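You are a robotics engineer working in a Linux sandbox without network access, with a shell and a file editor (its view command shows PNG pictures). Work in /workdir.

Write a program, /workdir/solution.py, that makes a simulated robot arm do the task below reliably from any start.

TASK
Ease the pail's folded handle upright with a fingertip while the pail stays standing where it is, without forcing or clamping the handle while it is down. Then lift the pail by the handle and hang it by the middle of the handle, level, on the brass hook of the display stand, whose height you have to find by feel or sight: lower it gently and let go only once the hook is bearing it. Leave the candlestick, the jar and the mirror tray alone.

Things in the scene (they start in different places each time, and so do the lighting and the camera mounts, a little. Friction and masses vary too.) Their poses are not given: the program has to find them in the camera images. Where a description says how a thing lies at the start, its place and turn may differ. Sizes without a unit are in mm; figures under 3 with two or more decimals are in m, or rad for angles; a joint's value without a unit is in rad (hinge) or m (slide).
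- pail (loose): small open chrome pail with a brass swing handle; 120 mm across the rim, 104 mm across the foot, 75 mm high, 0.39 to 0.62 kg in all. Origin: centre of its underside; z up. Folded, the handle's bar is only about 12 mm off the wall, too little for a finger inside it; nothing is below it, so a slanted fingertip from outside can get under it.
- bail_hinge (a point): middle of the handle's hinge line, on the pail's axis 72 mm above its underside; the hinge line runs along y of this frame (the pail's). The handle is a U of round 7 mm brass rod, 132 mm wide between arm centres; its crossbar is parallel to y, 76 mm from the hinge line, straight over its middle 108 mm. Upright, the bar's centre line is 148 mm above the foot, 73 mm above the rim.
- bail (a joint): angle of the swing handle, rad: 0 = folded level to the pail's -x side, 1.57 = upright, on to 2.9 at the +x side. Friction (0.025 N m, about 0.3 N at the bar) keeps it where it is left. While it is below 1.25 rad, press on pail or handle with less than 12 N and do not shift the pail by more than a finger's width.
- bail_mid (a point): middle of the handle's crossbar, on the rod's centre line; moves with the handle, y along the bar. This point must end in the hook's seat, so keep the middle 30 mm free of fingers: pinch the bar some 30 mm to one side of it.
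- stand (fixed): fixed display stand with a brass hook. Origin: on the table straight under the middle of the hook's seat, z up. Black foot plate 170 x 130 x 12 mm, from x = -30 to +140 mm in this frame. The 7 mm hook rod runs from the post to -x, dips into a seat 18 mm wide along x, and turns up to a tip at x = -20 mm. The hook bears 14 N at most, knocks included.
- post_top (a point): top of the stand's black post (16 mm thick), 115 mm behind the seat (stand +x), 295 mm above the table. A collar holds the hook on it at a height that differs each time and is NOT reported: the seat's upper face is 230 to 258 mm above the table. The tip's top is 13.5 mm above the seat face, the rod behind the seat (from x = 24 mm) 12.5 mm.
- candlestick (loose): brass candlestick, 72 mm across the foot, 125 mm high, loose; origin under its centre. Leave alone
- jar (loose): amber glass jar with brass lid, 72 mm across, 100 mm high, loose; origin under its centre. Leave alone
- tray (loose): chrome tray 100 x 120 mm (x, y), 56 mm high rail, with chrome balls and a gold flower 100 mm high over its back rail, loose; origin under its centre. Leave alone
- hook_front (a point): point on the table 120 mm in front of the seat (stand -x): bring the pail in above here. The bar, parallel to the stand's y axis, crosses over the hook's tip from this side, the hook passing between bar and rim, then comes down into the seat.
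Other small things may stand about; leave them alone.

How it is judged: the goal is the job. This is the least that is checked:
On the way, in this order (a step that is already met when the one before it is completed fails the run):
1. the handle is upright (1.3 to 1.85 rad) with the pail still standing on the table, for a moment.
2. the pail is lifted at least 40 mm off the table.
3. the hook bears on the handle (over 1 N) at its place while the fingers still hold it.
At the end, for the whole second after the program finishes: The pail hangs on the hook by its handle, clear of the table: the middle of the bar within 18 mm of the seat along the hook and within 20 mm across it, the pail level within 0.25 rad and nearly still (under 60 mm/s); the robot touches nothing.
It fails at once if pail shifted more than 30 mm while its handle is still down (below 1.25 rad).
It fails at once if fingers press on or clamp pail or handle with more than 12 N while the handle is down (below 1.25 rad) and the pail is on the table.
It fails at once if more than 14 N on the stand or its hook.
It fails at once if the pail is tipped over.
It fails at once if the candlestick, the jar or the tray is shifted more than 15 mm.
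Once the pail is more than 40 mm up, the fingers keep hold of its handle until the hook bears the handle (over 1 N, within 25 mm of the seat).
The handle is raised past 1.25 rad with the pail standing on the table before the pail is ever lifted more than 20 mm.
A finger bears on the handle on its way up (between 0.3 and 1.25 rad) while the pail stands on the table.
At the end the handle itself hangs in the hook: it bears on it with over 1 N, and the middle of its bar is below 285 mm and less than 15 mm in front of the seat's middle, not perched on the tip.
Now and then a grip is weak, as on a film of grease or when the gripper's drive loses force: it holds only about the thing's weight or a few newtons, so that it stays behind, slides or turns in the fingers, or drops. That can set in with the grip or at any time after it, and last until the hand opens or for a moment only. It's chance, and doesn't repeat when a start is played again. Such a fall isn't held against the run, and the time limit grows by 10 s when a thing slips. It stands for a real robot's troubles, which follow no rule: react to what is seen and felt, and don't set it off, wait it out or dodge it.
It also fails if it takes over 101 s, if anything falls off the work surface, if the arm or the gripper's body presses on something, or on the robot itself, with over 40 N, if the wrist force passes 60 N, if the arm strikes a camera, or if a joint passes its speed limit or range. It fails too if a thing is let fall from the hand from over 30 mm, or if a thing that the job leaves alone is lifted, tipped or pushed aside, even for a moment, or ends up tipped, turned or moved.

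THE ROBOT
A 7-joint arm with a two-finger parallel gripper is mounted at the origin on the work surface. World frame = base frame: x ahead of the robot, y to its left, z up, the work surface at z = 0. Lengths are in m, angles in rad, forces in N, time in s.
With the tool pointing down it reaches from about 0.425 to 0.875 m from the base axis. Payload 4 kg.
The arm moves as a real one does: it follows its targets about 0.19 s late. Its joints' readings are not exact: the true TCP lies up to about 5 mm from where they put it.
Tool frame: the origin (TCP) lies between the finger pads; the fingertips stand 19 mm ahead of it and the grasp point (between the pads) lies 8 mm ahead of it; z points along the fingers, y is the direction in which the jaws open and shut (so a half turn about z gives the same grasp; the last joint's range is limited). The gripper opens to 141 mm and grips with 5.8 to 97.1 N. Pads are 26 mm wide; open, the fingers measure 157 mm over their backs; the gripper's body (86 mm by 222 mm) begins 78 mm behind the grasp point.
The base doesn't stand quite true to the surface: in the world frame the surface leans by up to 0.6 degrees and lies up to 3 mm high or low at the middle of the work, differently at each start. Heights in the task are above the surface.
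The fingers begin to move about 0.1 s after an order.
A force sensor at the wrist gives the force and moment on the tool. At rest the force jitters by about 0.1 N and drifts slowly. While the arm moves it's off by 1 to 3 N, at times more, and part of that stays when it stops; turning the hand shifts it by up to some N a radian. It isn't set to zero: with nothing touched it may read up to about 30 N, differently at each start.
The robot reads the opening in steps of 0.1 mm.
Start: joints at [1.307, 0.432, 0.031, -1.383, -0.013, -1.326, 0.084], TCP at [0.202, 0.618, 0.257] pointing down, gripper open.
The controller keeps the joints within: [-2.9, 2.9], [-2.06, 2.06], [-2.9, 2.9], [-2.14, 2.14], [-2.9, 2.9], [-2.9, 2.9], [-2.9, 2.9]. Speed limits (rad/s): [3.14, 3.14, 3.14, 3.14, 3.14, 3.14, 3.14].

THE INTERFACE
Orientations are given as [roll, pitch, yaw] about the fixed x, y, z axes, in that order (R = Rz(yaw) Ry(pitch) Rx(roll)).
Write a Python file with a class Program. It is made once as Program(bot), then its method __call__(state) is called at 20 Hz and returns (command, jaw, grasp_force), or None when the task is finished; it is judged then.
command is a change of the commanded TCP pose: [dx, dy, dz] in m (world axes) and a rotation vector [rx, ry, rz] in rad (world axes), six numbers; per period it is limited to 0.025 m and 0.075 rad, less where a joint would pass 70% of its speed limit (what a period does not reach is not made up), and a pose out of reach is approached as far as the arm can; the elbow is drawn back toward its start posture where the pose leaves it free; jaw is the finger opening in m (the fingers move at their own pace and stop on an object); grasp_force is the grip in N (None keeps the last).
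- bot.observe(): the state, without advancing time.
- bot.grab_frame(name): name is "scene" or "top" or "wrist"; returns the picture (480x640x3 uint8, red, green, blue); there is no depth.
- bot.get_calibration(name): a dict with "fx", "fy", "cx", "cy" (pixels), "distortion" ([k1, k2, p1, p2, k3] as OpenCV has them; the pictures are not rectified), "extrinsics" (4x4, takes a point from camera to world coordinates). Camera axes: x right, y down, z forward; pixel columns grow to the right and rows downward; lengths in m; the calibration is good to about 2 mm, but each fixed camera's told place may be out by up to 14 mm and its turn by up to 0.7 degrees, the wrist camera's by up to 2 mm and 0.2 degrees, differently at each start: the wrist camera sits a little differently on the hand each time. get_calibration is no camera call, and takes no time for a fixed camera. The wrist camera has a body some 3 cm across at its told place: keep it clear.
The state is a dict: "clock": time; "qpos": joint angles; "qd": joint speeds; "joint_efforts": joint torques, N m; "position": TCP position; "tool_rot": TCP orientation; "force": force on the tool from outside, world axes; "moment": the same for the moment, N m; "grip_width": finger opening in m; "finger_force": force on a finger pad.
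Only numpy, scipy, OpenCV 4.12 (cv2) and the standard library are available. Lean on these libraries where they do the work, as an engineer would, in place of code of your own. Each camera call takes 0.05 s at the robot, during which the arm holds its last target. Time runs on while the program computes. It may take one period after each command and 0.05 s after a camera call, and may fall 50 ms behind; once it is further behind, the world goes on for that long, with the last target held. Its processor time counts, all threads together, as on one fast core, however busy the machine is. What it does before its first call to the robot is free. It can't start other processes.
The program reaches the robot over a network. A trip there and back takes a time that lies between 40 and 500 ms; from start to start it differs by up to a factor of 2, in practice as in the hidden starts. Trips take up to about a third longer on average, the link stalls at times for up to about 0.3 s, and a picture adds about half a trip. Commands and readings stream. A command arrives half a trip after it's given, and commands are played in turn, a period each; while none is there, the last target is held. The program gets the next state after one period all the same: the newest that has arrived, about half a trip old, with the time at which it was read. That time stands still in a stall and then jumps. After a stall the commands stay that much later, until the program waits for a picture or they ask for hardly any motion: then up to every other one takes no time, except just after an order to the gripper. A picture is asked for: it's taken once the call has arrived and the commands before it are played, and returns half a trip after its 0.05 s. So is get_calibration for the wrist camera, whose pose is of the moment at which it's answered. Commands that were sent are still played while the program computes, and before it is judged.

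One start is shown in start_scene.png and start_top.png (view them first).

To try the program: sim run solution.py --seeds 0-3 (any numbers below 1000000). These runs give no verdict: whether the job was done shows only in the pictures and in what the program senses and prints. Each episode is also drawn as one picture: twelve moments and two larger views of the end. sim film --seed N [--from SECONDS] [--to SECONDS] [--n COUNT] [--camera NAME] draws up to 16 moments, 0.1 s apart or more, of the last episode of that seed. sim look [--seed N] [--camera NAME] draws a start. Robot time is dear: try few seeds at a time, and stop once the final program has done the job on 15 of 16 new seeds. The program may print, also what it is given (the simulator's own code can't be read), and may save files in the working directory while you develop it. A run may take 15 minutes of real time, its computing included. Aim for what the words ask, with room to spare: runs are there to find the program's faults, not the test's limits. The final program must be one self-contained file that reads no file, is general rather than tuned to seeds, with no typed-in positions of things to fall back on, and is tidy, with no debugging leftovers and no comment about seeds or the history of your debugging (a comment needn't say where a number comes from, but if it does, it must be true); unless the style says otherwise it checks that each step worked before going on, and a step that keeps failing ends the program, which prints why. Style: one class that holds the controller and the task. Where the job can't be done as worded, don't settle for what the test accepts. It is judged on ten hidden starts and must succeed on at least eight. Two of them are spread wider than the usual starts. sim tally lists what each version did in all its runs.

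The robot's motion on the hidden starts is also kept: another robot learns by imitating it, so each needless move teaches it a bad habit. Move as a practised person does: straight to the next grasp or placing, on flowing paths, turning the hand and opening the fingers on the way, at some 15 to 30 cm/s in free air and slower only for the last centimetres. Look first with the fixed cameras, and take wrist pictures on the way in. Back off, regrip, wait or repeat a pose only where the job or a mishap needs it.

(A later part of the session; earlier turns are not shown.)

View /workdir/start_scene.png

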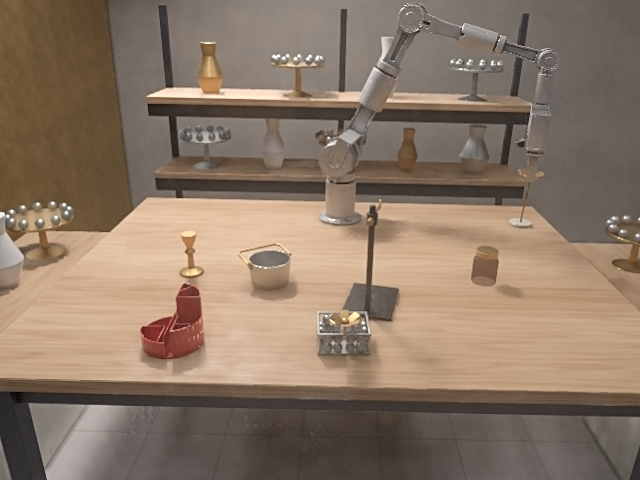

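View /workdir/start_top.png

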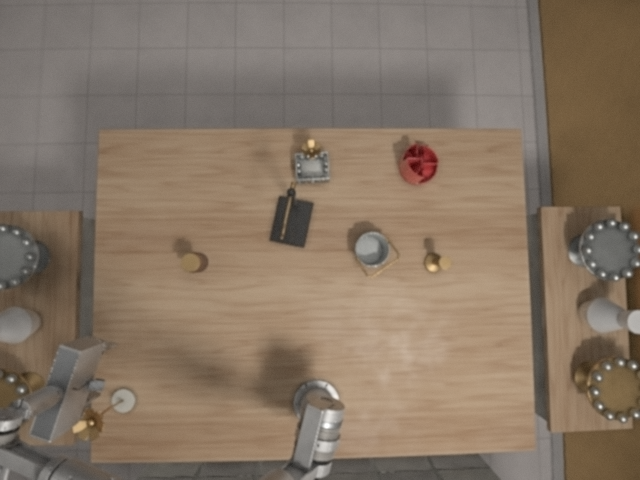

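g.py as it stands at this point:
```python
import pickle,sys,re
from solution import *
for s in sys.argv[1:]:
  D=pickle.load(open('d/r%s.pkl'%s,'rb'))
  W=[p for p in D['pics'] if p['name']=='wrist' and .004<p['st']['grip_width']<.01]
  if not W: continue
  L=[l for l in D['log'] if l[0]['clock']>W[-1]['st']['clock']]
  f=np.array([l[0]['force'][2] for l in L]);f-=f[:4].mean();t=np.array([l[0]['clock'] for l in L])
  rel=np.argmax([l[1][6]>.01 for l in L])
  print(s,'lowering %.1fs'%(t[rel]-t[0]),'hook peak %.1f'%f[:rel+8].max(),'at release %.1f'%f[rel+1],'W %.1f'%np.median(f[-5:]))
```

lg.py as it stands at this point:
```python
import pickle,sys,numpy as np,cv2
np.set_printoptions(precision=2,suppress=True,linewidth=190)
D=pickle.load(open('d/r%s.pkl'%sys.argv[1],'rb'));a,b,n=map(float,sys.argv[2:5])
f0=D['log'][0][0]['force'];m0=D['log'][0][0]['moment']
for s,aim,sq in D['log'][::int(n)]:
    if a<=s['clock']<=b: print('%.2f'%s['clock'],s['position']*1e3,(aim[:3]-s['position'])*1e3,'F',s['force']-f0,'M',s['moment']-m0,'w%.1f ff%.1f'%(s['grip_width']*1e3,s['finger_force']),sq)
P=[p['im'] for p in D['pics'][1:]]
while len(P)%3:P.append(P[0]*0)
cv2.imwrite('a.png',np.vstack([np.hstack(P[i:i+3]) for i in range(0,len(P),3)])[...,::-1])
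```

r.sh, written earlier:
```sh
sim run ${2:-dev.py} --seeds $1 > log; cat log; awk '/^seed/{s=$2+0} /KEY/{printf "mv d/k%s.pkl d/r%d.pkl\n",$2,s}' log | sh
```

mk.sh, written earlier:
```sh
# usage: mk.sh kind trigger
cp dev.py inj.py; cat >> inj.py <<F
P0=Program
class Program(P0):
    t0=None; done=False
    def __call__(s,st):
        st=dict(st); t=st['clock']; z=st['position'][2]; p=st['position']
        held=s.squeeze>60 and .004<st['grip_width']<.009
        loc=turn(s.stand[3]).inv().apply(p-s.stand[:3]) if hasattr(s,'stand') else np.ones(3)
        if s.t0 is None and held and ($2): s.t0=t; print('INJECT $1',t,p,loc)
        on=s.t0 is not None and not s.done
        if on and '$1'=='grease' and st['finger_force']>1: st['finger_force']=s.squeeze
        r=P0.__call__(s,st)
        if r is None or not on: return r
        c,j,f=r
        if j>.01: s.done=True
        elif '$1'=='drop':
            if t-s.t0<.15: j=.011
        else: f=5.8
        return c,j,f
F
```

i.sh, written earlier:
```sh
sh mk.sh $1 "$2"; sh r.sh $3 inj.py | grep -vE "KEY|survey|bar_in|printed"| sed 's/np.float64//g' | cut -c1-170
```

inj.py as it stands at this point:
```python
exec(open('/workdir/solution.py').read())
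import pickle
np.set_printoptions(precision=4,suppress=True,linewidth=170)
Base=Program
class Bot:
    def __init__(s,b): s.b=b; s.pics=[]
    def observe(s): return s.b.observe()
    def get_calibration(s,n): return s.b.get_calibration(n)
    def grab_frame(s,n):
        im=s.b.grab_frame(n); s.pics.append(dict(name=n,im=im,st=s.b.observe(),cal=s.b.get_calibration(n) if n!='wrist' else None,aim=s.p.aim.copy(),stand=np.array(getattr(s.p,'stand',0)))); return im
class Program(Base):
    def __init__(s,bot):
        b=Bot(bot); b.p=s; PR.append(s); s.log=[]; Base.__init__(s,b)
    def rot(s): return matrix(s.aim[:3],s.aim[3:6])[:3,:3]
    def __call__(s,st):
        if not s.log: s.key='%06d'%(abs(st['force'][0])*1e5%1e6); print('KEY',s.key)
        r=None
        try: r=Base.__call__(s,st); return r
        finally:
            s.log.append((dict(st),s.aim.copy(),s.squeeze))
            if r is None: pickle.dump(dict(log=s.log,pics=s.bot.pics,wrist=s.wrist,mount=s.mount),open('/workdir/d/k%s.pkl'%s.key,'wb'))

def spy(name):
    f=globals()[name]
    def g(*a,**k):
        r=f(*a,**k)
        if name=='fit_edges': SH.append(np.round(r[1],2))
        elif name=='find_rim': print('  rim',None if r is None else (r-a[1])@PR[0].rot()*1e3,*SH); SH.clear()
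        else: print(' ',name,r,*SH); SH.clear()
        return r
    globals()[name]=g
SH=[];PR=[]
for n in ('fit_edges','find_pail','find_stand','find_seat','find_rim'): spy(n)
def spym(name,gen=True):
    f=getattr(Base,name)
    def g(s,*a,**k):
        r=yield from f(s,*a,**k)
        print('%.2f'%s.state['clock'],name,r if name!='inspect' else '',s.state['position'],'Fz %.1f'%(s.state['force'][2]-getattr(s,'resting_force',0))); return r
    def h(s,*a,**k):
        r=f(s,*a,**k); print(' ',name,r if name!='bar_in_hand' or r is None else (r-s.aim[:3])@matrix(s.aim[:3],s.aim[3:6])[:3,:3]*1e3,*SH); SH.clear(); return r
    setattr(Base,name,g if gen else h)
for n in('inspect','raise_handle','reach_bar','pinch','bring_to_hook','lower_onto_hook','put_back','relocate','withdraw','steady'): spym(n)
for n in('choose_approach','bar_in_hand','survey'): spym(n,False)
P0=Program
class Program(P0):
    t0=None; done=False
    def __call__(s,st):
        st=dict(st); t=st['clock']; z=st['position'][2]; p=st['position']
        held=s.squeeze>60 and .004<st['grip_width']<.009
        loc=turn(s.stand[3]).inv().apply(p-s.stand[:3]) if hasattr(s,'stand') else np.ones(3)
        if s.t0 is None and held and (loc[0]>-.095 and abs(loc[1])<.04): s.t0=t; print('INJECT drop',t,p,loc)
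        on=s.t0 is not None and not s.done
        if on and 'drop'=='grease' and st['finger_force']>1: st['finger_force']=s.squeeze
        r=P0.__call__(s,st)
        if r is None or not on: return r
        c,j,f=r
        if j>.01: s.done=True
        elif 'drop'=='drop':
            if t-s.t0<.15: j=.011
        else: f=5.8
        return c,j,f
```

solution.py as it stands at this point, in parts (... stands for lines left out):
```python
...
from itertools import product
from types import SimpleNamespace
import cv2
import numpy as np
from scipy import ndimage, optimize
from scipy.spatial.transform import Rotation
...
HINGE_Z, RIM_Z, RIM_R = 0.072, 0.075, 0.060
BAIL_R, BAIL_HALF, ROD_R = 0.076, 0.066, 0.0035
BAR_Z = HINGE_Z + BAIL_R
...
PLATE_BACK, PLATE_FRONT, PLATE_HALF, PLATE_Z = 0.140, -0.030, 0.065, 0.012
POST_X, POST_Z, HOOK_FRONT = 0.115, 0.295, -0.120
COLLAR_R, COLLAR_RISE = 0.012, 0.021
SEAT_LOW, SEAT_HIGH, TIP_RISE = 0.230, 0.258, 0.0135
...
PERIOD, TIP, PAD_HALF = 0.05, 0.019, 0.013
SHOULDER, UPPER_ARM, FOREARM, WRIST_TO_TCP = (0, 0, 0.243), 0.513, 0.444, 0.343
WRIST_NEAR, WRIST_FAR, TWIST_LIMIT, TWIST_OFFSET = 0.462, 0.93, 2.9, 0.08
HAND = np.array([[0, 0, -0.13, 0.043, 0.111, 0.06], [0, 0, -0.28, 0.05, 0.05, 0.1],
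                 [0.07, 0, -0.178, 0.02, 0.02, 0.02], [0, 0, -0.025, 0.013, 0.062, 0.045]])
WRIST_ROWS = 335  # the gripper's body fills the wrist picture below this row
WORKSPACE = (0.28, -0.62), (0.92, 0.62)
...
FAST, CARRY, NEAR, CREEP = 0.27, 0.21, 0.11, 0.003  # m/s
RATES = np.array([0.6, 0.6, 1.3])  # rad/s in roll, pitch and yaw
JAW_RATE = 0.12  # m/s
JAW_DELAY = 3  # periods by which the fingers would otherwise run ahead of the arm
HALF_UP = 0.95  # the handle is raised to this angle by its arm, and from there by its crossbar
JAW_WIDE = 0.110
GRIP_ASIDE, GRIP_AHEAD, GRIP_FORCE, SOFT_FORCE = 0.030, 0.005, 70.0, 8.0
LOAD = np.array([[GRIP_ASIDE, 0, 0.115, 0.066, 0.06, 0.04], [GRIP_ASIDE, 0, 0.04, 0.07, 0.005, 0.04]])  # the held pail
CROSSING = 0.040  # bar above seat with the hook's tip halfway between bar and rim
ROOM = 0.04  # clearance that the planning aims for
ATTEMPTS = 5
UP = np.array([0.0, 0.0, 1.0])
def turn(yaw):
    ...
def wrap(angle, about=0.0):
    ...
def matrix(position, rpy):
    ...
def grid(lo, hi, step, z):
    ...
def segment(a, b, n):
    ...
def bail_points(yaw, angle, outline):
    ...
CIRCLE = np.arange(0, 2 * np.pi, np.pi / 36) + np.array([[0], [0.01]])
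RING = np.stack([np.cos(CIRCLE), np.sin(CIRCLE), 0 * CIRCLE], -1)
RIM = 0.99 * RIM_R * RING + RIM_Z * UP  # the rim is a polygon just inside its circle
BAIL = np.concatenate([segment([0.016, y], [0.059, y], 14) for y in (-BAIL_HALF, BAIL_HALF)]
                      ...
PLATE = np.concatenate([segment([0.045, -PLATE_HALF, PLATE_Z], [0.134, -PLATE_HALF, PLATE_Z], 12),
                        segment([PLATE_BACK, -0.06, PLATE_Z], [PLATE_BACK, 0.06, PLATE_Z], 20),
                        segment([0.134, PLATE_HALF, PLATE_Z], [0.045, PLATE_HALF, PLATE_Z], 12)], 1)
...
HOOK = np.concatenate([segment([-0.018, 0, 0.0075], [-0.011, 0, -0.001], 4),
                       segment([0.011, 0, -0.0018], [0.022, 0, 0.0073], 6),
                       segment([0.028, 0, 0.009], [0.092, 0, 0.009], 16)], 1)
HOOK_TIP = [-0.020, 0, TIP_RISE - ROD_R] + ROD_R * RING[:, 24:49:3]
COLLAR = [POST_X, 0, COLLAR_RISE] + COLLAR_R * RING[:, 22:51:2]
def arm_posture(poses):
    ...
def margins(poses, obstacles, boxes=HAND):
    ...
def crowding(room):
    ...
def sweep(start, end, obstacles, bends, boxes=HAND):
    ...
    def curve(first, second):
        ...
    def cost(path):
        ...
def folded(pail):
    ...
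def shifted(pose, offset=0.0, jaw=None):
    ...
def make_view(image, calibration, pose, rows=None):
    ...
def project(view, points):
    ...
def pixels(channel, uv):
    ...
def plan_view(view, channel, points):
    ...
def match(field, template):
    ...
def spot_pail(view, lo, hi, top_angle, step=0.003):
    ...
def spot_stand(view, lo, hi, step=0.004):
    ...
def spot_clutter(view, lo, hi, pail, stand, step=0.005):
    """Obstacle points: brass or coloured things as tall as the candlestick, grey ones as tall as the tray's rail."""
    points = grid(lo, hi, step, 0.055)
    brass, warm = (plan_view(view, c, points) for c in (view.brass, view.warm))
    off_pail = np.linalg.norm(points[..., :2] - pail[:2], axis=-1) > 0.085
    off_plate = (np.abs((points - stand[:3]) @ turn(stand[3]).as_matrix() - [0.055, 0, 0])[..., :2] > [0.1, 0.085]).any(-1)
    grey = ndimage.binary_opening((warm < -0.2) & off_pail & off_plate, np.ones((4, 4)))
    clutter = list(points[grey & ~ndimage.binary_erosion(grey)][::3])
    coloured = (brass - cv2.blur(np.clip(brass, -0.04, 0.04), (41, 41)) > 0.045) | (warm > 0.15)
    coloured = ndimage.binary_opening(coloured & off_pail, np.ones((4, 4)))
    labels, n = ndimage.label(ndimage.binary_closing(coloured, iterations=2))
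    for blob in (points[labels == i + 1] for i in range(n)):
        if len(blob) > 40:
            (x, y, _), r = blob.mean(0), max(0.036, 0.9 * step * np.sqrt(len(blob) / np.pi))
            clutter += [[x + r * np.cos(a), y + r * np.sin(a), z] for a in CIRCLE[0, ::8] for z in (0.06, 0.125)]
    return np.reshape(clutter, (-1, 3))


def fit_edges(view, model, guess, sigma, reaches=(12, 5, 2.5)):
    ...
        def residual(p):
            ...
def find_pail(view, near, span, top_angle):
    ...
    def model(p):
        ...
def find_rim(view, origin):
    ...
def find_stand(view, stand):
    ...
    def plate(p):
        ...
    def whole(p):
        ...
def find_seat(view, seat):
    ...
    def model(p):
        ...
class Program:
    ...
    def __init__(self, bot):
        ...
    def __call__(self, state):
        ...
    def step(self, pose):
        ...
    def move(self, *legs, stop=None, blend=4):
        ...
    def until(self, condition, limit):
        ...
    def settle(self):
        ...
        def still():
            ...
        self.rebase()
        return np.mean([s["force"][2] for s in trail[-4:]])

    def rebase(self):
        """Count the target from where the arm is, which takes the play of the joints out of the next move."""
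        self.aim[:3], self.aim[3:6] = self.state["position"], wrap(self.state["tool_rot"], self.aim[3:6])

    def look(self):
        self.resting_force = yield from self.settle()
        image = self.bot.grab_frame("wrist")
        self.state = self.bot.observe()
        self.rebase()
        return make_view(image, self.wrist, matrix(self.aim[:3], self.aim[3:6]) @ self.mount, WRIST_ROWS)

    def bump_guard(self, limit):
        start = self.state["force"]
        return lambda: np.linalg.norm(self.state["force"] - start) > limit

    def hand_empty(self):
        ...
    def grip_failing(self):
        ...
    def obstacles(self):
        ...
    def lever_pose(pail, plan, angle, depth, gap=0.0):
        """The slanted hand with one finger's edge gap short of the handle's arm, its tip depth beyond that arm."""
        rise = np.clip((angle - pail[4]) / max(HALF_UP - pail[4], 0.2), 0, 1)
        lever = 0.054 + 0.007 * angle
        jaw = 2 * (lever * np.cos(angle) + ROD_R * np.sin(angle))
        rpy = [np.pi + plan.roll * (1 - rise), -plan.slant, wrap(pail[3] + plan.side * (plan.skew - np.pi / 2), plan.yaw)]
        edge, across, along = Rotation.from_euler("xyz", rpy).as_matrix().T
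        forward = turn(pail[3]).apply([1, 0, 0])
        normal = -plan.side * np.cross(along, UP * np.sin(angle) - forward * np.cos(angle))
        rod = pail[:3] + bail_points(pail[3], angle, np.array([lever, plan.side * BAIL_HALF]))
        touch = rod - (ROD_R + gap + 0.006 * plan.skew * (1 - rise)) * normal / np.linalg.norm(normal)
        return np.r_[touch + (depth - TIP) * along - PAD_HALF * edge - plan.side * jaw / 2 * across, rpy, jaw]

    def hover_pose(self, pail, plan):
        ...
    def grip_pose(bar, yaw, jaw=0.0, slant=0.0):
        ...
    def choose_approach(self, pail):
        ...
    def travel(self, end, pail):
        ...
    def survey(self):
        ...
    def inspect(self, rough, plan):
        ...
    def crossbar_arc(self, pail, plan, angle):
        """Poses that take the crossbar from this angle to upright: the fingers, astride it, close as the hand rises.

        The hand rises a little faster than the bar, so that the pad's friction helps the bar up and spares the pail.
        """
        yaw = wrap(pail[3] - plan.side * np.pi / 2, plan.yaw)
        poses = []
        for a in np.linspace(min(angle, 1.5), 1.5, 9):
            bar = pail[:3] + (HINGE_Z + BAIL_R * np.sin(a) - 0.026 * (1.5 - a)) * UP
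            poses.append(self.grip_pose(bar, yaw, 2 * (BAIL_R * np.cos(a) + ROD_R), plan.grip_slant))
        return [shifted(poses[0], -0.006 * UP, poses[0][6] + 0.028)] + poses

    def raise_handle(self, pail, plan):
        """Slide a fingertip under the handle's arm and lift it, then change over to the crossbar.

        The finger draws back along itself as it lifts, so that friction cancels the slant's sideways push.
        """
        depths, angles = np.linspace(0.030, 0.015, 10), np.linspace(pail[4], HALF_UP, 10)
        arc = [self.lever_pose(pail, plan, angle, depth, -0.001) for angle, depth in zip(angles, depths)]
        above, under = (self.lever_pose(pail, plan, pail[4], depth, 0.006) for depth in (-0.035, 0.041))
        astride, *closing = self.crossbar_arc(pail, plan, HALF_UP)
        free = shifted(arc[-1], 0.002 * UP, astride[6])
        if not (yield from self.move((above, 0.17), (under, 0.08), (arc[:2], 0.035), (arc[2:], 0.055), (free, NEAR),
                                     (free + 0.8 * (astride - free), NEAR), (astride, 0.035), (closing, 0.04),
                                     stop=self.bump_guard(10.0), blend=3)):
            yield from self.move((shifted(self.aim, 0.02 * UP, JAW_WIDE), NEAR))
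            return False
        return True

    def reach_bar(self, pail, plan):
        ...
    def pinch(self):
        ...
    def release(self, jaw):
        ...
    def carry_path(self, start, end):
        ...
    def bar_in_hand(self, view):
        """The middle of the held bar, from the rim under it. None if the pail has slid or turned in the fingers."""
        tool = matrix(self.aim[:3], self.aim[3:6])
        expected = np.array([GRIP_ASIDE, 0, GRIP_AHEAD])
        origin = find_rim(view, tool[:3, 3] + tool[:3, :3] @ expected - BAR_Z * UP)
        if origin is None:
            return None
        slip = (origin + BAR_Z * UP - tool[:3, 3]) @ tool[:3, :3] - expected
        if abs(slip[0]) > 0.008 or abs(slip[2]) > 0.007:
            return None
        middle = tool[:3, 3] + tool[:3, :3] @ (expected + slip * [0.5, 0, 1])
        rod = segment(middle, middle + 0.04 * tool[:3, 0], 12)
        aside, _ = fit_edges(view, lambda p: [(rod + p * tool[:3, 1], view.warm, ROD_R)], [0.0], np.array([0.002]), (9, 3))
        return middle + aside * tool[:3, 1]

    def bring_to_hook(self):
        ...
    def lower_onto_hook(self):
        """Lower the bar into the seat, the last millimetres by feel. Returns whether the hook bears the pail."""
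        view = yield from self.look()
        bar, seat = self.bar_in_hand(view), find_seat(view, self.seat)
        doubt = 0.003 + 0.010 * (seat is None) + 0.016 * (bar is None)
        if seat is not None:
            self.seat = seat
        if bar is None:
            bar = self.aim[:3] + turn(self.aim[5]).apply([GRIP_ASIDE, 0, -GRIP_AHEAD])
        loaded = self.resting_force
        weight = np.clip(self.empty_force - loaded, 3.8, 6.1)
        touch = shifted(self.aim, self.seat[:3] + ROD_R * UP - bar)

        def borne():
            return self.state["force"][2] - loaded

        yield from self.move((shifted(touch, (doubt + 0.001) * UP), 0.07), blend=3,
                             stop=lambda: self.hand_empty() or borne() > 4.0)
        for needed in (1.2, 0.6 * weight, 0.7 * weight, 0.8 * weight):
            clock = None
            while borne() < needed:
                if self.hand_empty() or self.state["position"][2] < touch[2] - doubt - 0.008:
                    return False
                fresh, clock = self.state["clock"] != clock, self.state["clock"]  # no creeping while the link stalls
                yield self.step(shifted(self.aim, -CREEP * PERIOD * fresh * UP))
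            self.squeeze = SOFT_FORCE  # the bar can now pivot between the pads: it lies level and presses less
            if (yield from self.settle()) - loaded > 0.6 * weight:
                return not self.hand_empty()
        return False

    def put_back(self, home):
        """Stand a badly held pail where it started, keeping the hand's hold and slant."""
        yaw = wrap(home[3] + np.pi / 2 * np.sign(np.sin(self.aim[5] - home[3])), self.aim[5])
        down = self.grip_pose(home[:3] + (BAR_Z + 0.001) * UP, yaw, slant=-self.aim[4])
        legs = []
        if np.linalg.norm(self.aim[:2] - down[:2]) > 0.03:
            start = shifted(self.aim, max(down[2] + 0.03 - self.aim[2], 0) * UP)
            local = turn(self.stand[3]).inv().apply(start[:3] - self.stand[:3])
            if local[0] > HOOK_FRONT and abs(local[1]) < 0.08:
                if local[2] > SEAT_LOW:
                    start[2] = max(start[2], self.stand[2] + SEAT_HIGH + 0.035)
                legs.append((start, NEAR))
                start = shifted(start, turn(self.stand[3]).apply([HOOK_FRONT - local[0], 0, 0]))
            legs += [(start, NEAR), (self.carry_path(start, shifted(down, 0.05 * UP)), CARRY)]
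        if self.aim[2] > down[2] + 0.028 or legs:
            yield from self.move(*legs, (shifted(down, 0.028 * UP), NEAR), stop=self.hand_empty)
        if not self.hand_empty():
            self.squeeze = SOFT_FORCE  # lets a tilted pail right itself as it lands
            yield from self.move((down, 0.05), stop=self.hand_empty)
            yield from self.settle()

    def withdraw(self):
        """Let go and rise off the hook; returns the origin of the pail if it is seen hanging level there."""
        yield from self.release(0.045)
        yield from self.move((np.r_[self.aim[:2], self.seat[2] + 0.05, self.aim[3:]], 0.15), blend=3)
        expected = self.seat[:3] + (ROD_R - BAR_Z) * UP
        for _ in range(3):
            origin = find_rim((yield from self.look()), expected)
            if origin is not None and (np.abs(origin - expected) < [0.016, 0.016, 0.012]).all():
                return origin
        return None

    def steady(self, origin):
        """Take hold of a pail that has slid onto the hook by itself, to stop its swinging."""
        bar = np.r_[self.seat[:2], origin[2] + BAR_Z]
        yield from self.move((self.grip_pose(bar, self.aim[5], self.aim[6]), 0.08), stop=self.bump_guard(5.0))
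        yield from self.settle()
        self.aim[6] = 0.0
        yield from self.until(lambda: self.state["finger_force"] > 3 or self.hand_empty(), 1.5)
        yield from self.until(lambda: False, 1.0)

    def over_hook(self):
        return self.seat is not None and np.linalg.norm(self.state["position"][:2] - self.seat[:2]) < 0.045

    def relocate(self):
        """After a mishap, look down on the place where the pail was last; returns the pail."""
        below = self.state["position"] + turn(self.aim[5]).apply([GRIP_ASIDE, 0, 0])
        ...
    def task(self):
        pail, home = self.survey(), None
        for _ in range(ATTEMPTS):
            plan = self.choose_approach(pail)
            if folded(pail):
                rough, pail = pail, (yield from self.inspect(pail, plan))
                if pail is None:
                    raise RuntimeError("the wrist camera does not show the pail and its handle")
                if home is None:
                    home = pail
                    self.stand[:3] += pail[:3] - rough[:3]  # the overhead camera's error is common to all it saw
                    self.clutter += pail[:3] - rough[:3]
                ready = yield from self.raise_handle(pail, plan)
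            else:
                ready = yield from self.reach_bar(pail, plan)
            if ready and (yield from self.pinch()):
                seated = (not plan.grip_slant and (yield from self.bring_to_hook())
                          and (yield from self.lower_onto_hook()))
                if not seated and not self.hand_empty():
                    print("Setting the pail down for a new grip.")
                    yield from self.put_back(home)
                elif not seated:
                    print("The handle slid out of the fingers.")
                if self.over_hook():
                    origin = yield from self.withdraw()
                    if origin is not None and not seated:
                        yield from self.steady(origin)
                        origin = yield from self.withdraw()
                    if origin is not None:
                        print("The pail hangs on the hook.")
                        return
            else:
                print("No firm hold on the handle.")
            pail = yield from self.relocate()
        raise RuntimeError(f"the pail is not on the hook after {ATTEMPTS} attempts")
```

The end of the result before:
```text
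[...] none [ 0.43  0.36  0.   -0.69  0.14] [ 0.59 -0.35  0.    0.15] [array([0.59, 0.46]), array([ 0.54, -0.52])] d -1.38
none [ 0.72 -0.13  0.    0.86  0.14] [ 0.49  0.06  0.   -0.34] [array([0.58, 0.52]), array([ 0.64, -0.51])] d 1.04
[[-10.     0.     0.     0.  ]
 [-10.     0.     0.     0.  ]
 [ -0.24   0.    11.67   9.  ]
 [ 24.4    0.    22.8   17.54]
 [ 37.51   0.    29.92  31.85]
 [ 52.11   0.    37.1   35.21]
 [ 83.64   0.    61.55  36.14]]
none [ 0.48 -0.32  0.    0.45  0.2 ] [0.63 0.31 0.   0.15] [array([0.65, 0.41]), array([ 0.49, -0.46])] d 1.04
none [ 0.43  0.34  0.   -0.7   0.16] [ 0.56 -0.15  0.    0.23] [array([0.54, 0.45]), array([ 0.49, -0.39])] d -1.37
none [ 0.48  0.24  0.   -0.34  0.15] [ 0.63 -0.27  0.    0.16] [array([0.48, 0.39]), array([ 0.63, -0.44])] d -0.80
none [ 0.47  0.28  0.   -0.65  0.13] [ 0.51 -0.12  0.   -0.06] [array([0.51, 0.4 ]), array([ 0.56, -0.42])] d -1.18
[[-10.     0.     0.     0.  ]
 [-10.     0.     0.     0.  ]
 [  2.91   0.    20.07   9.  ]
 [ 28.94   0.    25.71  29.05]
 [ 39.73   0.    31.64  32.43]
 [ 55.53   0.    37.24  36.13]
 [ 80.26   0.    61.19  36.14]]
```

```bash
cd /workdir; python3 - <<'E'
s=open('solution.py').read()
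def rep(a,b):
    global s
    assert s.count(a)==1,a
    s=s.replace(a,b)
rep("""            (x, y, _), r = blob.mean(0), max(0.036, 0.9 * step * np.sqrt(len(blob) / np.pi))
            clutter += [[x + r * np.cos(a), y + r * np.sin(a), z] for a in CIRCLE[0, ::8] for z in (0.06, 0.125)]
""","""            radius = max(0.036, 0.9 * step * np.sqrt(len(blob) / np.pi))
            for r, z in ((radius, 0.05), (radius, 0.1), (radius - 0.012, 0.125)):
                clutter += list(np.r_[blob.mean(0)[:2], z] + r * RING[0, ::9])
""")
open('solution.py','w').write(s)
E
i=0; for v in "0.40,0.15,0 19" "0.40,-0.15,0.35 7" "0.52,0.15,0.35 5"; do set -- $v; cp dev2.py dev3.py; cat >> dev3.py <<F
ca=Base.choose_approach
def ch(s,p):
    r=ca(s,p); r.slant,r.roll,r.skew=$1; return r
Base.choose_approach=ch
F
sh r.sh $2 dev3.py | grep -E "CHK|seed.*ran|Err|line|peaks|Giv|raise"; done
sh i.sh drop "abs(loc[0])<.004 and abs(loc[1])<.04 and s.seat is not None and z<s.seat[2]+.035" 20;  sh i.sh grease "loc[0]>-.05 and abs(loc[1])<.04 and z>.25" 21; python3 g.py 21
```

```text
seed 19: ran (12.62 s, 0.26 s of it while the program computed)
  peaks (forces smoothed over 0.04 s; joint_speed as a share of its limit): {'wrist_N': 5.81, 'joint_speed': 0.26}
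    10.67 raise_handle True [0.6593 0.1622 0.1487] Fz -0.6
    CHK [ 4.7202 -0.9406 -0.0028] 0.015348654884112134 1.4183812100525153 [0.8056 0.5179]
    Giving up: dev
seed 7: ran (12.76 s, 0.3 s of it while the program computed)
  peaks (forces smoothed over 0.04 s; joint_speed as a share of its limit): {'wrist_N': 2.01, 'joint_speed': 0.31}
    10.66 raise_handle True [0.5866 0.2099 0.1497] Fz -0.5
    CHK [ 17.9313 -26.9811   1.1394] 0.7636064984794713 0.8824532075831992 [0.9028 0.1071]
    Giving up: dev
seed 5: ran (12.67 s, 0.3 s of it while the program computed)
  peaks (forces smoothed over 0.04 s; joint_speed as a share of its limit): {'wrist_N': 2.08, 'joint_speed': 0.29}
    10.64 raise_handle True [0.6273 0.2566 0.1456] Fz -1.3
    CHK [ 0.4484 -2.3502  0.037 ] -0.05129851493735821 1.5132736168453662 [0.75   0.5714]
    Giving up: dev
seed 20: ran (21.55 s, 0.31 s of it while the program computed)
  peaks (forces smoothed over 0.04 s; joint_speed as a share of its limit): {'wrist_N': 4.81, 'joint_speed': 0.37}
      choose_approach namespace(side=1, yaw=(-1.6623889803847005), slant=0.52, roll=0, skew=0, grip_slant=(0.0), room=(0.05463470947388123), cost=(-0.10084880912439578))
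      find_pail [ 0.4883  0.1418  0.001  -0.1334  0.1742] [0.94 1.  ]
    4.68 inspect  [0.4973 0.2842 0.185 ] Fz -0.1
    10.19 raise_handle True [0.4912 0.1715 0.1431] Fz -3.3
    11.54 pinch True [0.4931 0.1718 0.1543] Fz -4.7
      rim [1.1497 0.2022 1.8215] [0.79]
      find_stand [ 0.5113 -0.1156  0.2504  0.2845] [0.86] [0.7  0.36 0.89]
    16.85 bring_to_hook True [ 0.4957 -0.0892  0.296 ] Fz -0.9
      rim [1.0631 0.2951 1.9119] [0.78]
      find_seat [ 0.5115 -0.1151  0.2463  0.2896] [0.92 1.   0.93]
    INJECT drop 17.9833 [ 0.502  -0.0863  0.2796] [-0.0007  0.0308  0.2786]
    18.58 lower_onto_hook True [ 0.5023 -0.0864  0.2615] Fz 7.2
      rim [ 0.7648  1.1324 -0.5618] [0.88]
    20.21 withdraw [ 0.5106 -0.1162  0.1024] [ 0.5027 -0.0862  0.2954] Fz -0.2
    The pail hangs on the hook.
seed 20 drawn, picture: /workdir/pics/film_58_20.png
1 run
seed 21: ran (28.95 s, 0.33 s of it while the program computed)
  peaks (forces smoothed over 0.04 s; joint_speed as a share of its limit): {'wrist_N': 4.51, 'joint_speed': 0.24}
      choose_approach namespace(side=1, yaw=(-1.8123889803847), slant=0.52, roll=0, skew=0, grip_slant=(0.0), room=(0.07456352789068572), cost=(-0.09928969833596675))
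      find_pail [ 0.5842 -0.2796  0.0038 -0.327   0.224 ] [0.94 1.  ]
    5.67 inspect  [ 0.6345 -0.1209  0.1973] Fz 0.1
    11.21 raise_handle True [ 0.5934 -0.2515  0.1453] Fz -1.5
    12.62 pinch True [ 0.5946 -0.2514  0.1571] Fz -2.9
      rim [ 0.8469 -0.4472  2.0384] [0.85]
      find_stand [ 0.5165  0.297   0.2533 -0.2369] [0.95] [0.91 1.   1.  ]
    INJECT grease 19.3917 [0.4784 0.3381 0.2966] [-0.0467  0.031   0.2928]
    19.68 bring_to_hook True [0.5076 0.3297 0.299 ] Fz 0.2
      rim [-15.8851  -0.2374   5.0325] [0.64]
      find_seat [ 0.5197  0.2975  0.2427 -0.2352] [0.92 1.   0.53]
    25.89 lower_onto_hook True [0.5277 0.3268 0.2591] Fz 3.4
      rim [-6.5184 -0.7225 -1.2553] [0.85]
    27.59 withdraw [0.5219 0.3037 0.0995] [0.5275 0.3268 0.2918] Fz -0.1
    The pail hangs on the hook.
seed 21 drawn, picture: /workdir/pics/film_59_21.png
1 run
21 lowering 5.2s hook peak 4.1 at release 3.6 W 4.1
```

```bash
cd /workdir; sim film --seed 7 --from 6.5 --to 11 --n 16 --camera wrist; sim film --seed 21 --from 25.6 --to 28.9 --n 16 --camera wrist
```

```text
picture: /workdir/pics/part_0_7.png
picture: /workdir/pics/part_1_21.png
```

View /workdir/pics/part_0_7.png

View /workdir/pics/part_1_21.png

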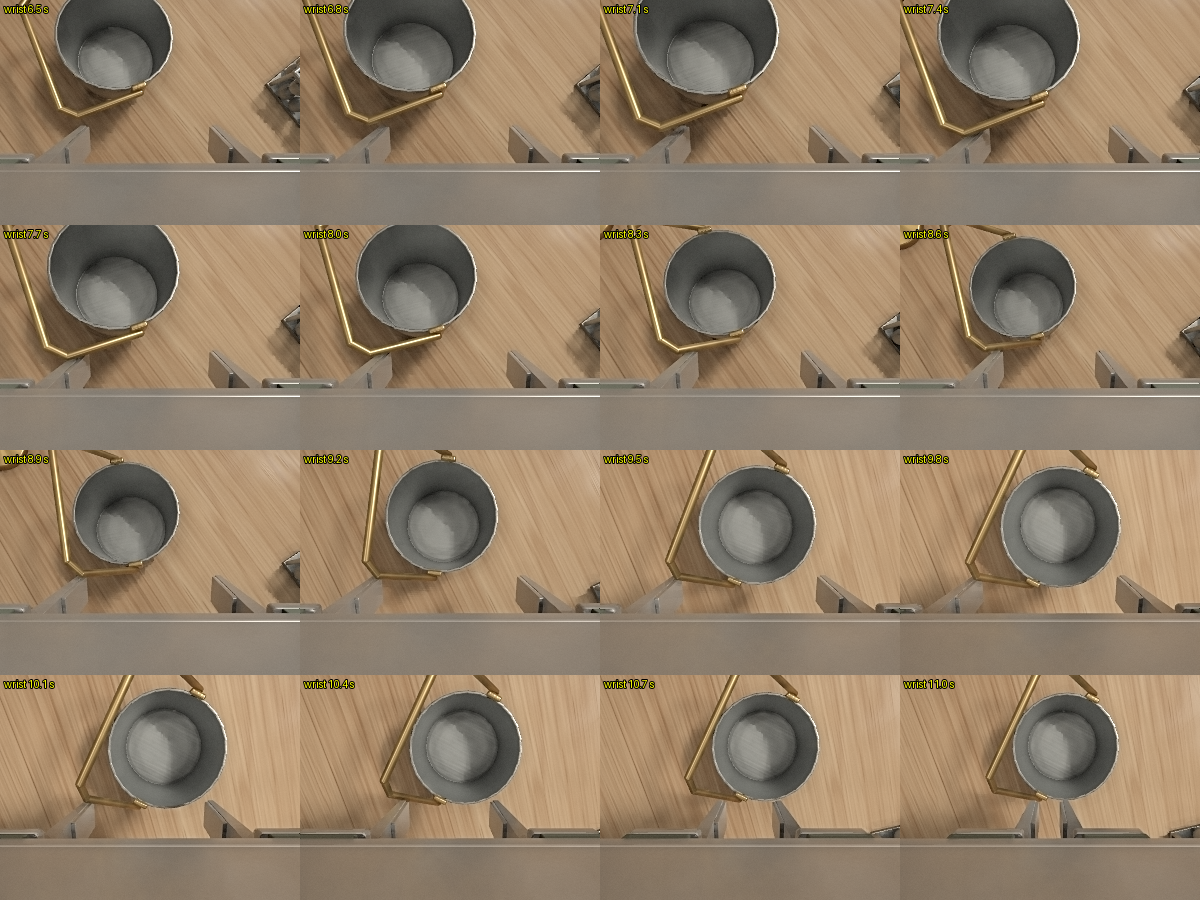

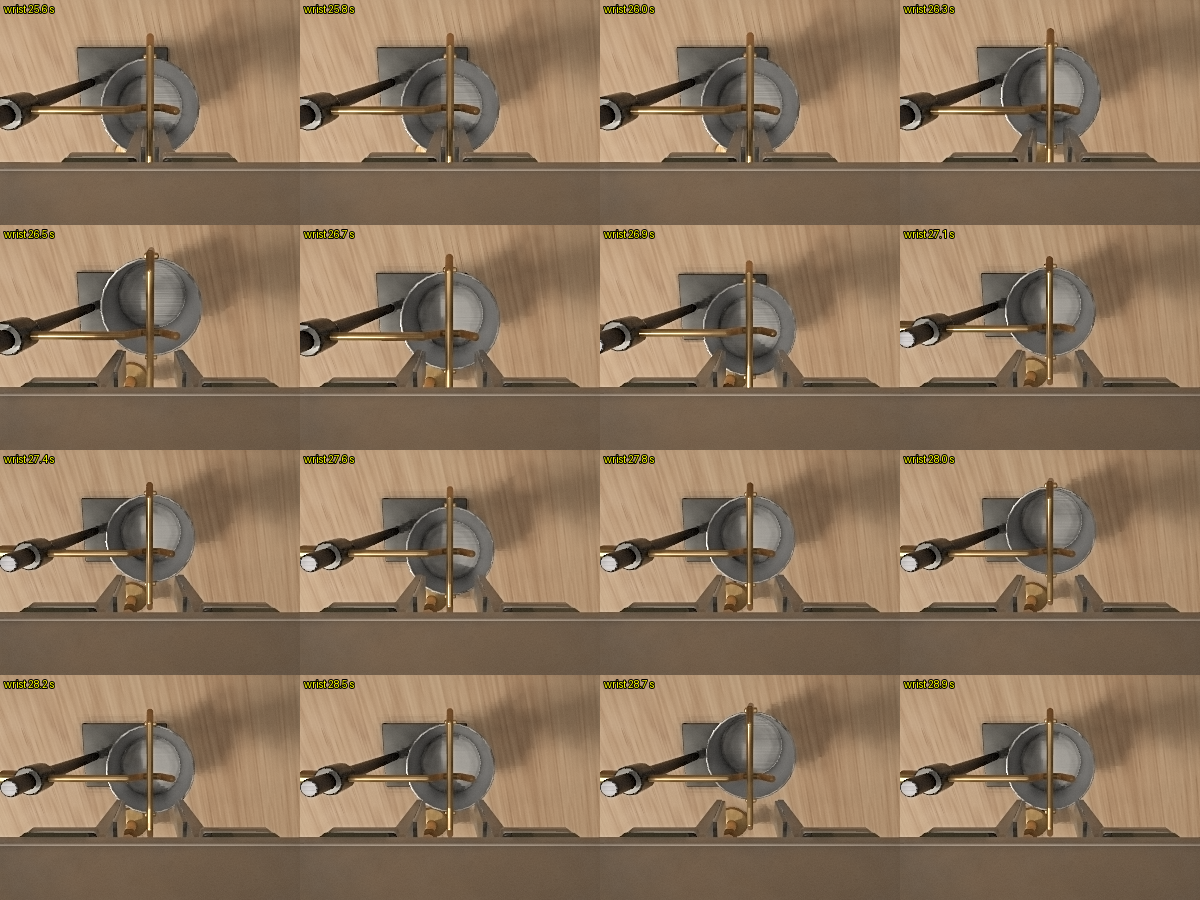

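```bash
cd /workdir; python3 - <<'E'
s=open('solution.py').read()
def rep(a,b):
    global s
    assert s.count(a)==1,a
    s=s.replace(a,b)
def between(a,b,new):
    global s
    i=s.index(a);j=s.index(b,i) if b else len(s)
    s=s[:i]+new+s[j:]
rep("lever = 0.054 + 0.007 * angle","lever = 0.054 + 0.005 * angle - 0.018 * plan.skew")
rep("""        rod = pail[:3] + bail_points(pail[3], angle""","""        if depth > 0:  # a steeper finger has to go deeper to get as far under the arm
            depth *= min(0.5 / abs(along @ np.cross(UP, forward)), 1.35)
        rod = pail[:3] + bail_points(pail[3], angle""")
rep("np.linspace(0.030, 0.015, 10)","np.linspace(0.031, 0.018, 10)")
rep("poses[0][6] + 0.028","poses[0][6] + 0.036")
rep("slip * [0.5, 0, 1]","slip * [1, 0, 1]")
between("        for needed in (1.2,","    def put_back",'''        def creep(done):
            """Sink slowly until done(), holding on while the link stalls; False if the hook is missed."""
            clock = None
            while not done():
                error = touch[:3] - self.state["position"]
                if self.hand_empty() or error[2] > doubt + 0.008:
                    return False
                fresh, clock = self.state["clock"] != clock, self.state["clock"]
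                centring = np.clip(0.04 * error[:2], -0.0001, 0.0001) * (self.squeeze == GRIP_FORCE)
                yield self.step(shifted(self.aim, fresh * np.r_[centring, -CREEP * PERIOD]))
            return True

        if not (yield from creep(lambda: borne() > 1.2)):
            return False
        self.squeeze = SOFT_FORCE  # the bar can now pivot between the pads: it lies level and presses less
        if turned:
            yield from creep(lambda: borne() > weight + 3 or self.state["position"][2] < touch[2] + 0.001)
        for _ in range(3):
            if (yield from self.settle()) - loaded > 0.7 * weight:
                return not self.hand_empty()
            if not (yield from creep(lambda: borne() > 0.7 * weight)):
                break
        return False

''')
rep("""        doubt = 0.003 + 0.010 * (seat is None) + 0.016 * (bar is None)""","""        turned = bar is None
        doubt = 0.003 + 0.010 * (seat is None) + 0.016 * turned""")
rep("        if bar is None:\n            bar = self.aim","        if turned:\n            bar = self.aim")
between("    def withdraw","    def steady",'''    def withdraw(self):
        """Ease the fingers open and rise off the hook.

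        Returns the origin of the pail if it is seen hanging in the seat, and whether it hangs level and still.
        """
        for jaw in np.linspace(2 * ROD_R - 0.0004, 2 * ROD_R + 0.0003, 12):  # the fading friction damps any swing
            yield self.step(shifted(self.aim, jaw=jaw))
        yield from self.release(0.045)
        yield from self.move((np.r_[self.aim[:2], self.seat[2] + 0.05, self.aim[3:]], 0.15), blend=3)
        expected = self.seat[:3] + (ROD_R - BAR_Z) * UP
        views = [(yield from self.look()), self.snap(), self.snap()]
        origins = [o for o in (find_rim(view, expected) for view in views) if o is not None and abs(o[2] - expected[2]) < 0.014]
        if not origins:
            return None, False
        origin = np.mean(origins, 0)
        still = len(origins) == len(views) and np.ptp(origins, axis=0)[:2].max() < 0.003
        return origin, still and np.linalg.norm((origin - expected)[:2]) < 0.015

''')
rep('"""Take hold of a pail that has slid onto the hook by itself, to stop its swinging."""','"""Take soft hold of the hanging pail, to stop its swinging."""')
rep("        yield from self.until(lambda: False, 1.0)\n","        yield from self.until(lambda: False, 0.5)\n")
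rep('''    def look(self):
        self.resting_force = yield from self.settle()
''','''    def look(self):
        self.resting_force = yield from self.settle()
        return self.snap()

    def snap(self):
''')
between("                if self.over_hook():","            else:\n                print(\"No firm",'''                if self.over_hook() and (yield from self.leave_hanging(seated)):
                    print("The pail hangs on the hook.")
                    return
''')
rep("    def over_hook",'''    def leave_hanging(self, seated):
        """Let go at the hook, steadying the pail if it swings or got there by itself. False if it is not there."""
        for _ in range(ATTEMPTS):
            origin, calm = yield from self.withdraw()
            if origin is None:
                return False
            if calm and seated:
                return True
            print("Steadying the pail.")
            yield from self.steady(origin)
            seated = True
        raise RuntimeError("the pail does not come to hang level and still")

    def over_hook''')
open('solution.py','w').write(s)
s=open('dev.py').read()
s+='''
lh=Base.leave_hanging
def lh2(s,seated):
    r=yield from lh(s,seated)
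    if r:
        e=s.seat[:3]+(ROD_R-BAR_Z)*UP;V=[s.snap() for i in range(8)]
        O=np.array([(fit_edges(v,lambda p:[(p+RIM,v.warm,0)],e,np.full(3,.01),(30,12,5,2.5))[0]-e)@s.rot()*1e3 for v in V]);SH.clear()
        print('SWING mean',O.mean(0).round(1),'ptp',np.ptp(O,axis=0).round(1))
    return r
Base.leave_hanging=lh2
'''
open('dev.py','w').write(s)
E
sed -i 's/t-s.t0<.15: j=.011/t-s.t0<.3: j=.013/' mk.sh
sh r.sh 22-25 | grep -vE "KEY|survey|bar_in|picture|printed"| sed 's/np.float64//g' | cut -c1-150; python3 g.py 22 23 24 25;  python3 lg.py 22 20 24 1 | grep -B8 -A16 -m1 "ff8" | cut -c1-150
```

```text
seed 22: ran (32.54 s, 0.47 s of it while the program computed)
  peaks (forces smoothed over 0.04 s; joint_speed as a share of its limit): {'wrist_N': 5.83, 'joint_speed': 0.34}
      choose_approach namespace(side=-1, yaw=(1.5792036732050923), slant=0.52, roll=0, skew=0, grip_slant=(0.0), room=(0.06708303273150099), cost=(-0.
      find_pail [ 0.5996  0.2209 -0.0053 -0.147   0.096 ] [0.92 0.98]
    4.53 inspect  [0.6004 0.0698 0.1937] Fz -0.2
    10.26 raise_handle True [0.5942 0.1904 0.1343] Fz -0.2
    11.72 pinch True [0.5953 0.1913 0.1494] Fz -0.8
      rim [-0.472   1.7353 -0.1393] [0.81]
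      find_stand [ 0.5751 -0.1659  0.2299  0.1899] [0.82] [0.8  0.71 0.78]
    17.48 bring_to_hook True [ 0.5677 -0.1958  0.2766] Fz -1.1
      rim [-0.6067  1.8591  0.0403] [0.72]
      find_seat [ 0.5748 -0.1663  0.2289  0.1986] [0.96 1.   0.67]
    21.04 lower_onto_hook True [ 0.5802 -0.1953  0.2375] Fz 5.3
      rim [-0.1035  0.0793 -1.0387] [0.74]
      rim [-1.0181  1.1261 -1.1954] [0.79]
      rim [ 3.2024  0.3611 -0.467 ] [0.74]
    23.99 withdraw (array([ 0.5752, -0.1655,  0.0853]), np.False_) [ 0.5803 -0.1952  0.2776] Fz 0.1
    Steadying the pail.
    26.34 steady None [ 0.5805 -0.1958  0.2382] Fz 0.3
      rim [-0.0477  0.3287 -1.0052] [0.75]
      rim [ 0.8722  0.3558 -1.0188] [0.72]
      rim [ 1.5738  0.4201 -0.8405] [0.72]
    29.14 withdraw (array([ 0.575 , -0.1655,  0.0853]), np.True_) [ 0.5806 -0.1958  0.2783] Fz -0.1
    SWING mean [ 0.8  0.4 -0.9] ptp [1.4 0.1 0.3]
    The pail hangs on the hook.
seed 23: ran (27.94 s, 0.46 s of it while the program computed)
  peaks (forces smoothed over 0.04 s; joint_speed as a share of its limit): {'wrist_N': 6.52, 'joint_speed': 0.36}
      choose_approach namespace(side=-1, yaw=(1.4792036732050917), slant=0.52, roll=0, skew=0, grip_slant=(0.0), room=(0.06974139677332775), cost=(-0.
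      find_pail [ 0.5935 -0.1423  0.0026 -0.2925  0.1971] [0.94 0.84]
    5.70 inspect  [ 0.5789 -0.2937  0.1746] Fz 0.2
    11.20 raise_handle True [ 0.5828 -0.1739  0.1455] Fz -1.6
    12.55 pinch True [ 0.5851 -0.1702  0.156 ] Fz -2.0
      rim [-1.3636  0.4408 -0.9868] [0.85]
      find_stand [ 0.5933  0.1704  0.2448 -0.184 ] [0.91] [0.77 1.   1.  ]
    18.61 bring_to_hook True [0.5704 0.1477 0.2894] Fz -0.5
      rim [-1.5393  0.0373 -0.7393] [0.82]
      find_seat [ 0.593   0.1699  0.2472 -0.1788] [0.96 1.   0.87]
    22.23 lower_onto_hook True [0.5878 0.1426 0.2548] Fz 4.7
      rim [2.2894 1.0274 0.2814] [0.93]
      rim [0.3725 0.6175 0.1723] [0.88]
      rim [0.1743 1.1271 0.0423] [0.88]
    24.92 withdraw (array([0.5941, 0.1707, 0.1026]), np.True_) [0.5874 0.1424 0.2962] Fz -0.3
    SWING mean [1.2 1.1 0.2] ptp [2.1 0.6 0.3]
    The pail hangs on the hook.
seed 24: ran (25.66 s, 0.44 s of it while the program computed)
  peaks (forces smoothed over 0.04 s; joint_speed as a share of its limit): {'wrist_N': 5.3, 'joint_speed': 0.42}
      choose_approach namespace(side=-1, yaw=(1.679203673205092), slant=0.52, roll=0, skew=0, grip_slant=(0.0), room=(0.052396534119837475), cost=(-0.
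      find_pail [0.4823 0.2054 0.0021 0.0283 0.1445] [0.85 1.  ]
    4.36 inspect  [0.4888 0.0707 0.1906] Fz 0.3
    9.96 raise_handle True [0.4828 0.1748 0.1512] Fz 0.6
    10.71 pinch True [0.4836 0.175  0.1553] Fz -1.0
      rim [1.5936 2.0997 2.209 ] [0.82]
      find_stand [ 0.4861 -0.2864  0.2521 -0.2481] [0.93] [0.95 0.71 1.  ]
    16.37 bring_to_hook True [ 0.4708 -0.3144  0.2977] Fz -0.5
      rim [1.6935 1.6346 1.9887] [0.78]
      find_seat [ 0.4871 -0.2883  0.2457 -0.2523] [0.92 1.   1.  ]
    19.88 lower_onto_hook True [ 0.4811 -0.3196  0.2566] Fz 5.2
      rim [ 0.7443  1.6358 -0.6506] [0.85]
      rim [ 0.0882  1.7051 -0.6727] [0.86]
      rim [ 0.8746  1.555  -0.4102] [0.86]
    22.69 withdraw (array([ 0.4889, -0.2882,  0.1018]), np.True_) [ 0.481  -0.3195  0.295 ] Fz 0.0
    SWING mean [ 0.9  1.6 -0.4] ptp [1.4 0.2 0.3]
    The pail hangs on the hook.
seed 25: ran (29.36 s, 0.44 s of it while the program computed)
  peaks (forces smoothed over 0.04 s; joint_speed as a share of its limit): {'wrist_N': 5.88, 'joint_speed': 0.35}
      choose_approach namespace(side=-1, yaw=(1.2292036732050935), slant=0.52, roll=0, skew=0, grip_slant=(0.0), room=(0.058704530791703395), cost=(-0
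      find_pail [ 0.446  -0.3023 -0.0001 -0.3464  0.0878] [0.92 0.98]
    6.21 inspect  [ 0.3927 -0.445   0.1762] Fz 0.0
    11.86 raise_handle True [ 0.4346 -0.3314  0.141 ] Fz -0.0
    13.36 pinch True [ 0.4356 -0.3307  0.153 ] Fz 2.7
      rim [-1.0836  0.5502 -1.3426] [0.81]
      find_stand [0.5558 0.0927 0.2462 0.1708] [0.82] [0.75 1.   1.  ]
    19.16 bring_to_hook True [0.5506 0.062  0.2899] Fz 0.1
      rim [-1.0401  0.8919 -1.5998] [0.81]
      find_seat [0.553  0.0929 0.2505 0.1676] [1.   1.   0.87]
    23.54 lower_onto_hook True [0.5597 0.0651 0.2556] Fz 5.5
      rim [1.3491 0.3459 1.8172] [0.86]
      rim [-1.5499  0.6513  1.6666] [0.88]
      rim [-1.0869  1.9266  1.719 ] [0.88]
    26.23 withdraw (array([0.554 , 0.0926, 0.1043]), np.True_) [0.5591 0.0651 0.2998] Fz 0.0
    SWING mean [-0.1  1.1  2. ] ptp [2.8 1.4 0.7]
    The pail hangs on the hook.
4 run
22 lowering 3.4s hook peak 9.0 at release 6.1 W 5.1
23 lowering 3.2s hook peak 7.1 at release 6.0 W 5.6
24 lowering 3.5s hook peak 6.7 at release 5.0 W 4.6
25 lowering 3.8s hook peak 7.0 at release 5.3 W 4.9
20.71 [ 580.29 -195.32  238.01] [ 0.31  0.4  -1.85] F [ 0.55 -0.55 -3.83] M [ 0.05 -0.19  0.1 ] w5.7 ff70.0 70.0
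20.71 [ 580.29 -195.32  238.01] [ 0.31  0.4  -1.85] F [ 0.55 -0.55 -3.83] M [ 0.05 -0.19  0.1 ] w5.7 ff70.0 70.0
20.83 [ 580.27 -195.32  237.85] [ 0.32  0.4  -1.7 ] F [ 0.58 -0.82 -2.65] M [ 0.11 -0.18  0.09] w5.7 ff70.0 8.0
20.89 [ 580.27 -195.33  237.78] [ 0.33  0.41 -1.63] F [ 0.51 -0.56 -1.85] M [ 0.13 -0.17  0.09] w5.7 ff70.0 8.0
20.93 [ 580.26 -195.33  237.73] [ 0.34  0.41 -1.58] F [ 0.41 -0.51 -1.32] M [ 0.13 -0.17  0.09] w5.7 ff70.0 8.0
20.99 [ 580.25 -195.34  237.64] [ 0.35  0.42 -1.49] F [ 0.58 -0.69 -0.31] M [ 0.15 -0.19  0.08] w5.7 ff70.0 8.0
21.04 [ 580.24 -195.35  237.52] [0. 0. 0.] F [ 0.7  -0.75  0.6 ] M [ 0.21 -0.19  0.09] w5.7 ff70.0 8.0
21.09 [ 580.26 -195.36  237.42] [-0.02  0.02  0.1 ] F [ 0.87 -0.72  0.77] M [ 0.21 -0.21  0.07] w6.6 ff7.6 8.0
21.14 [ 580.3  -195.26  237.22] [-0.05 -0.08  0.3 ] F [ 0.74 -0.48  1.36] M [ 0.21 -0.19  0.1 ] w6.7 ff8.0 8.0
21.19 [ 580.3  -195.24  237.05] [-0.06 -0.11  0.47] F [ 0.94 -0.81  1.87] M [ 0.25 -0.2   0.09] w6.7 ff8.0 8.0
21.24 [ 580.3  -195.23  237.02] [-0.06 -0.11  0.5 ] F [ 0.73 -0.49  2.81] M [ 0.28 -0.19  0.07] w6.7 ff8.0 8.0
21.29 [ 580.31 -195.23  236.99] [-0.07 -0.12  0.53] F [ 0.82 -0.4   3.13] M [ 0.3  -0.18  0.08] w6.7 ff8.0 8.0
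21.33 [ 580.32 -195.24  236.92] [-0.07 -0.11  0.6 ] F [ 0.79 -0.53  3.48] M [ 0.3  -0.19  0.09] w6.7 ff8.0 8.0
21.39 [ 580.31 -195.24  236.83] [-0.06 -0.1   0.69] F [ 0.85 -0.56  3.83] M [ 0.32 -0.18  0.08] w6.7 ff8.0 8.0
21.45 [ 580.3  -195.26  236.76] [-0.06 -0.08  0.76] F [ 0.61 -0.58  4.04] M [ 0.3  -0.18  0.07] w6.7 ff5.8 8.0
21.49 [ 580.27 -195.29  236.6 ] [-0.02 -0.06  0.92] F [ 0.71 -0.79  2.92] M [ 0.24 -0.19  0.1 ] w6.8 ff4.5 8.0
21.52 [ 580.25 -195.3   236.44] [-0.   -0.05  1.08] F [ 0.9  -0.77  2.09] M [ 0.23 -0.2   0.08] w6.8 ff3.9 8.0
21.59 [ 580.28 -195.31  236.19] [-0.03 -0.04  1.34] F [ 0.75 -0.69  1.53] M [ 0.18 -0.21  0.07] w6.9 ff2.3 8.0
21.64 [ 580.29 -195.31  236.09] [-0.05 -0.04  1.44] F [ 0.71 -0.69  1.35] M [ 0.17 -0.21  0.09] w6.9 ff1.4 8.0
21.69 [ 580.31 -195.3   236.02] [-0.07 -0.04  1.5 ] F [ 0.74 -0.7   1.2 ] M [ 0.18 -0.21  0.07] w6.9 ff0.6 8.0
21.75 [ 580.31 -195.26  235.92] [-0.07 -0.09  1.6 ] F [ 0.83 -0.68  0.6 ] M [ 0.19 -0.21  0.08] w7.0 ff0.1 8.0
21.80 [ 580.25 -195.15  235.81] [-0.01 -0.19  1.71] F [ 0.76 -0.71  0.27] M [ 0.19 -0.19  0.08] w7.1 ff0.0 8.0
21.85 [ 580.23 -195.09  235.8 ] [ 0.02 -0.25  1.72] F [ 0.55 -0.62  0.29] M [ 0.19 -0.18  0.07] w7.1 ff0.0 8.0
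21.89 [ 580.25 -195.07  235.78] [-0.01 -0.28  1.74] F [ 0.7  -0.45  0.24] M [ 0.2  -0.21  0.09] w7.2 ff0.0 8.0
21.93 [ 580.26 -195.12  235.79] [-0.02 -0.22  1.73] F [ 0.9  -0.54  0.12] M [ 0.19 -0.19  0.09] w7.2 ff0.0 8.0
```

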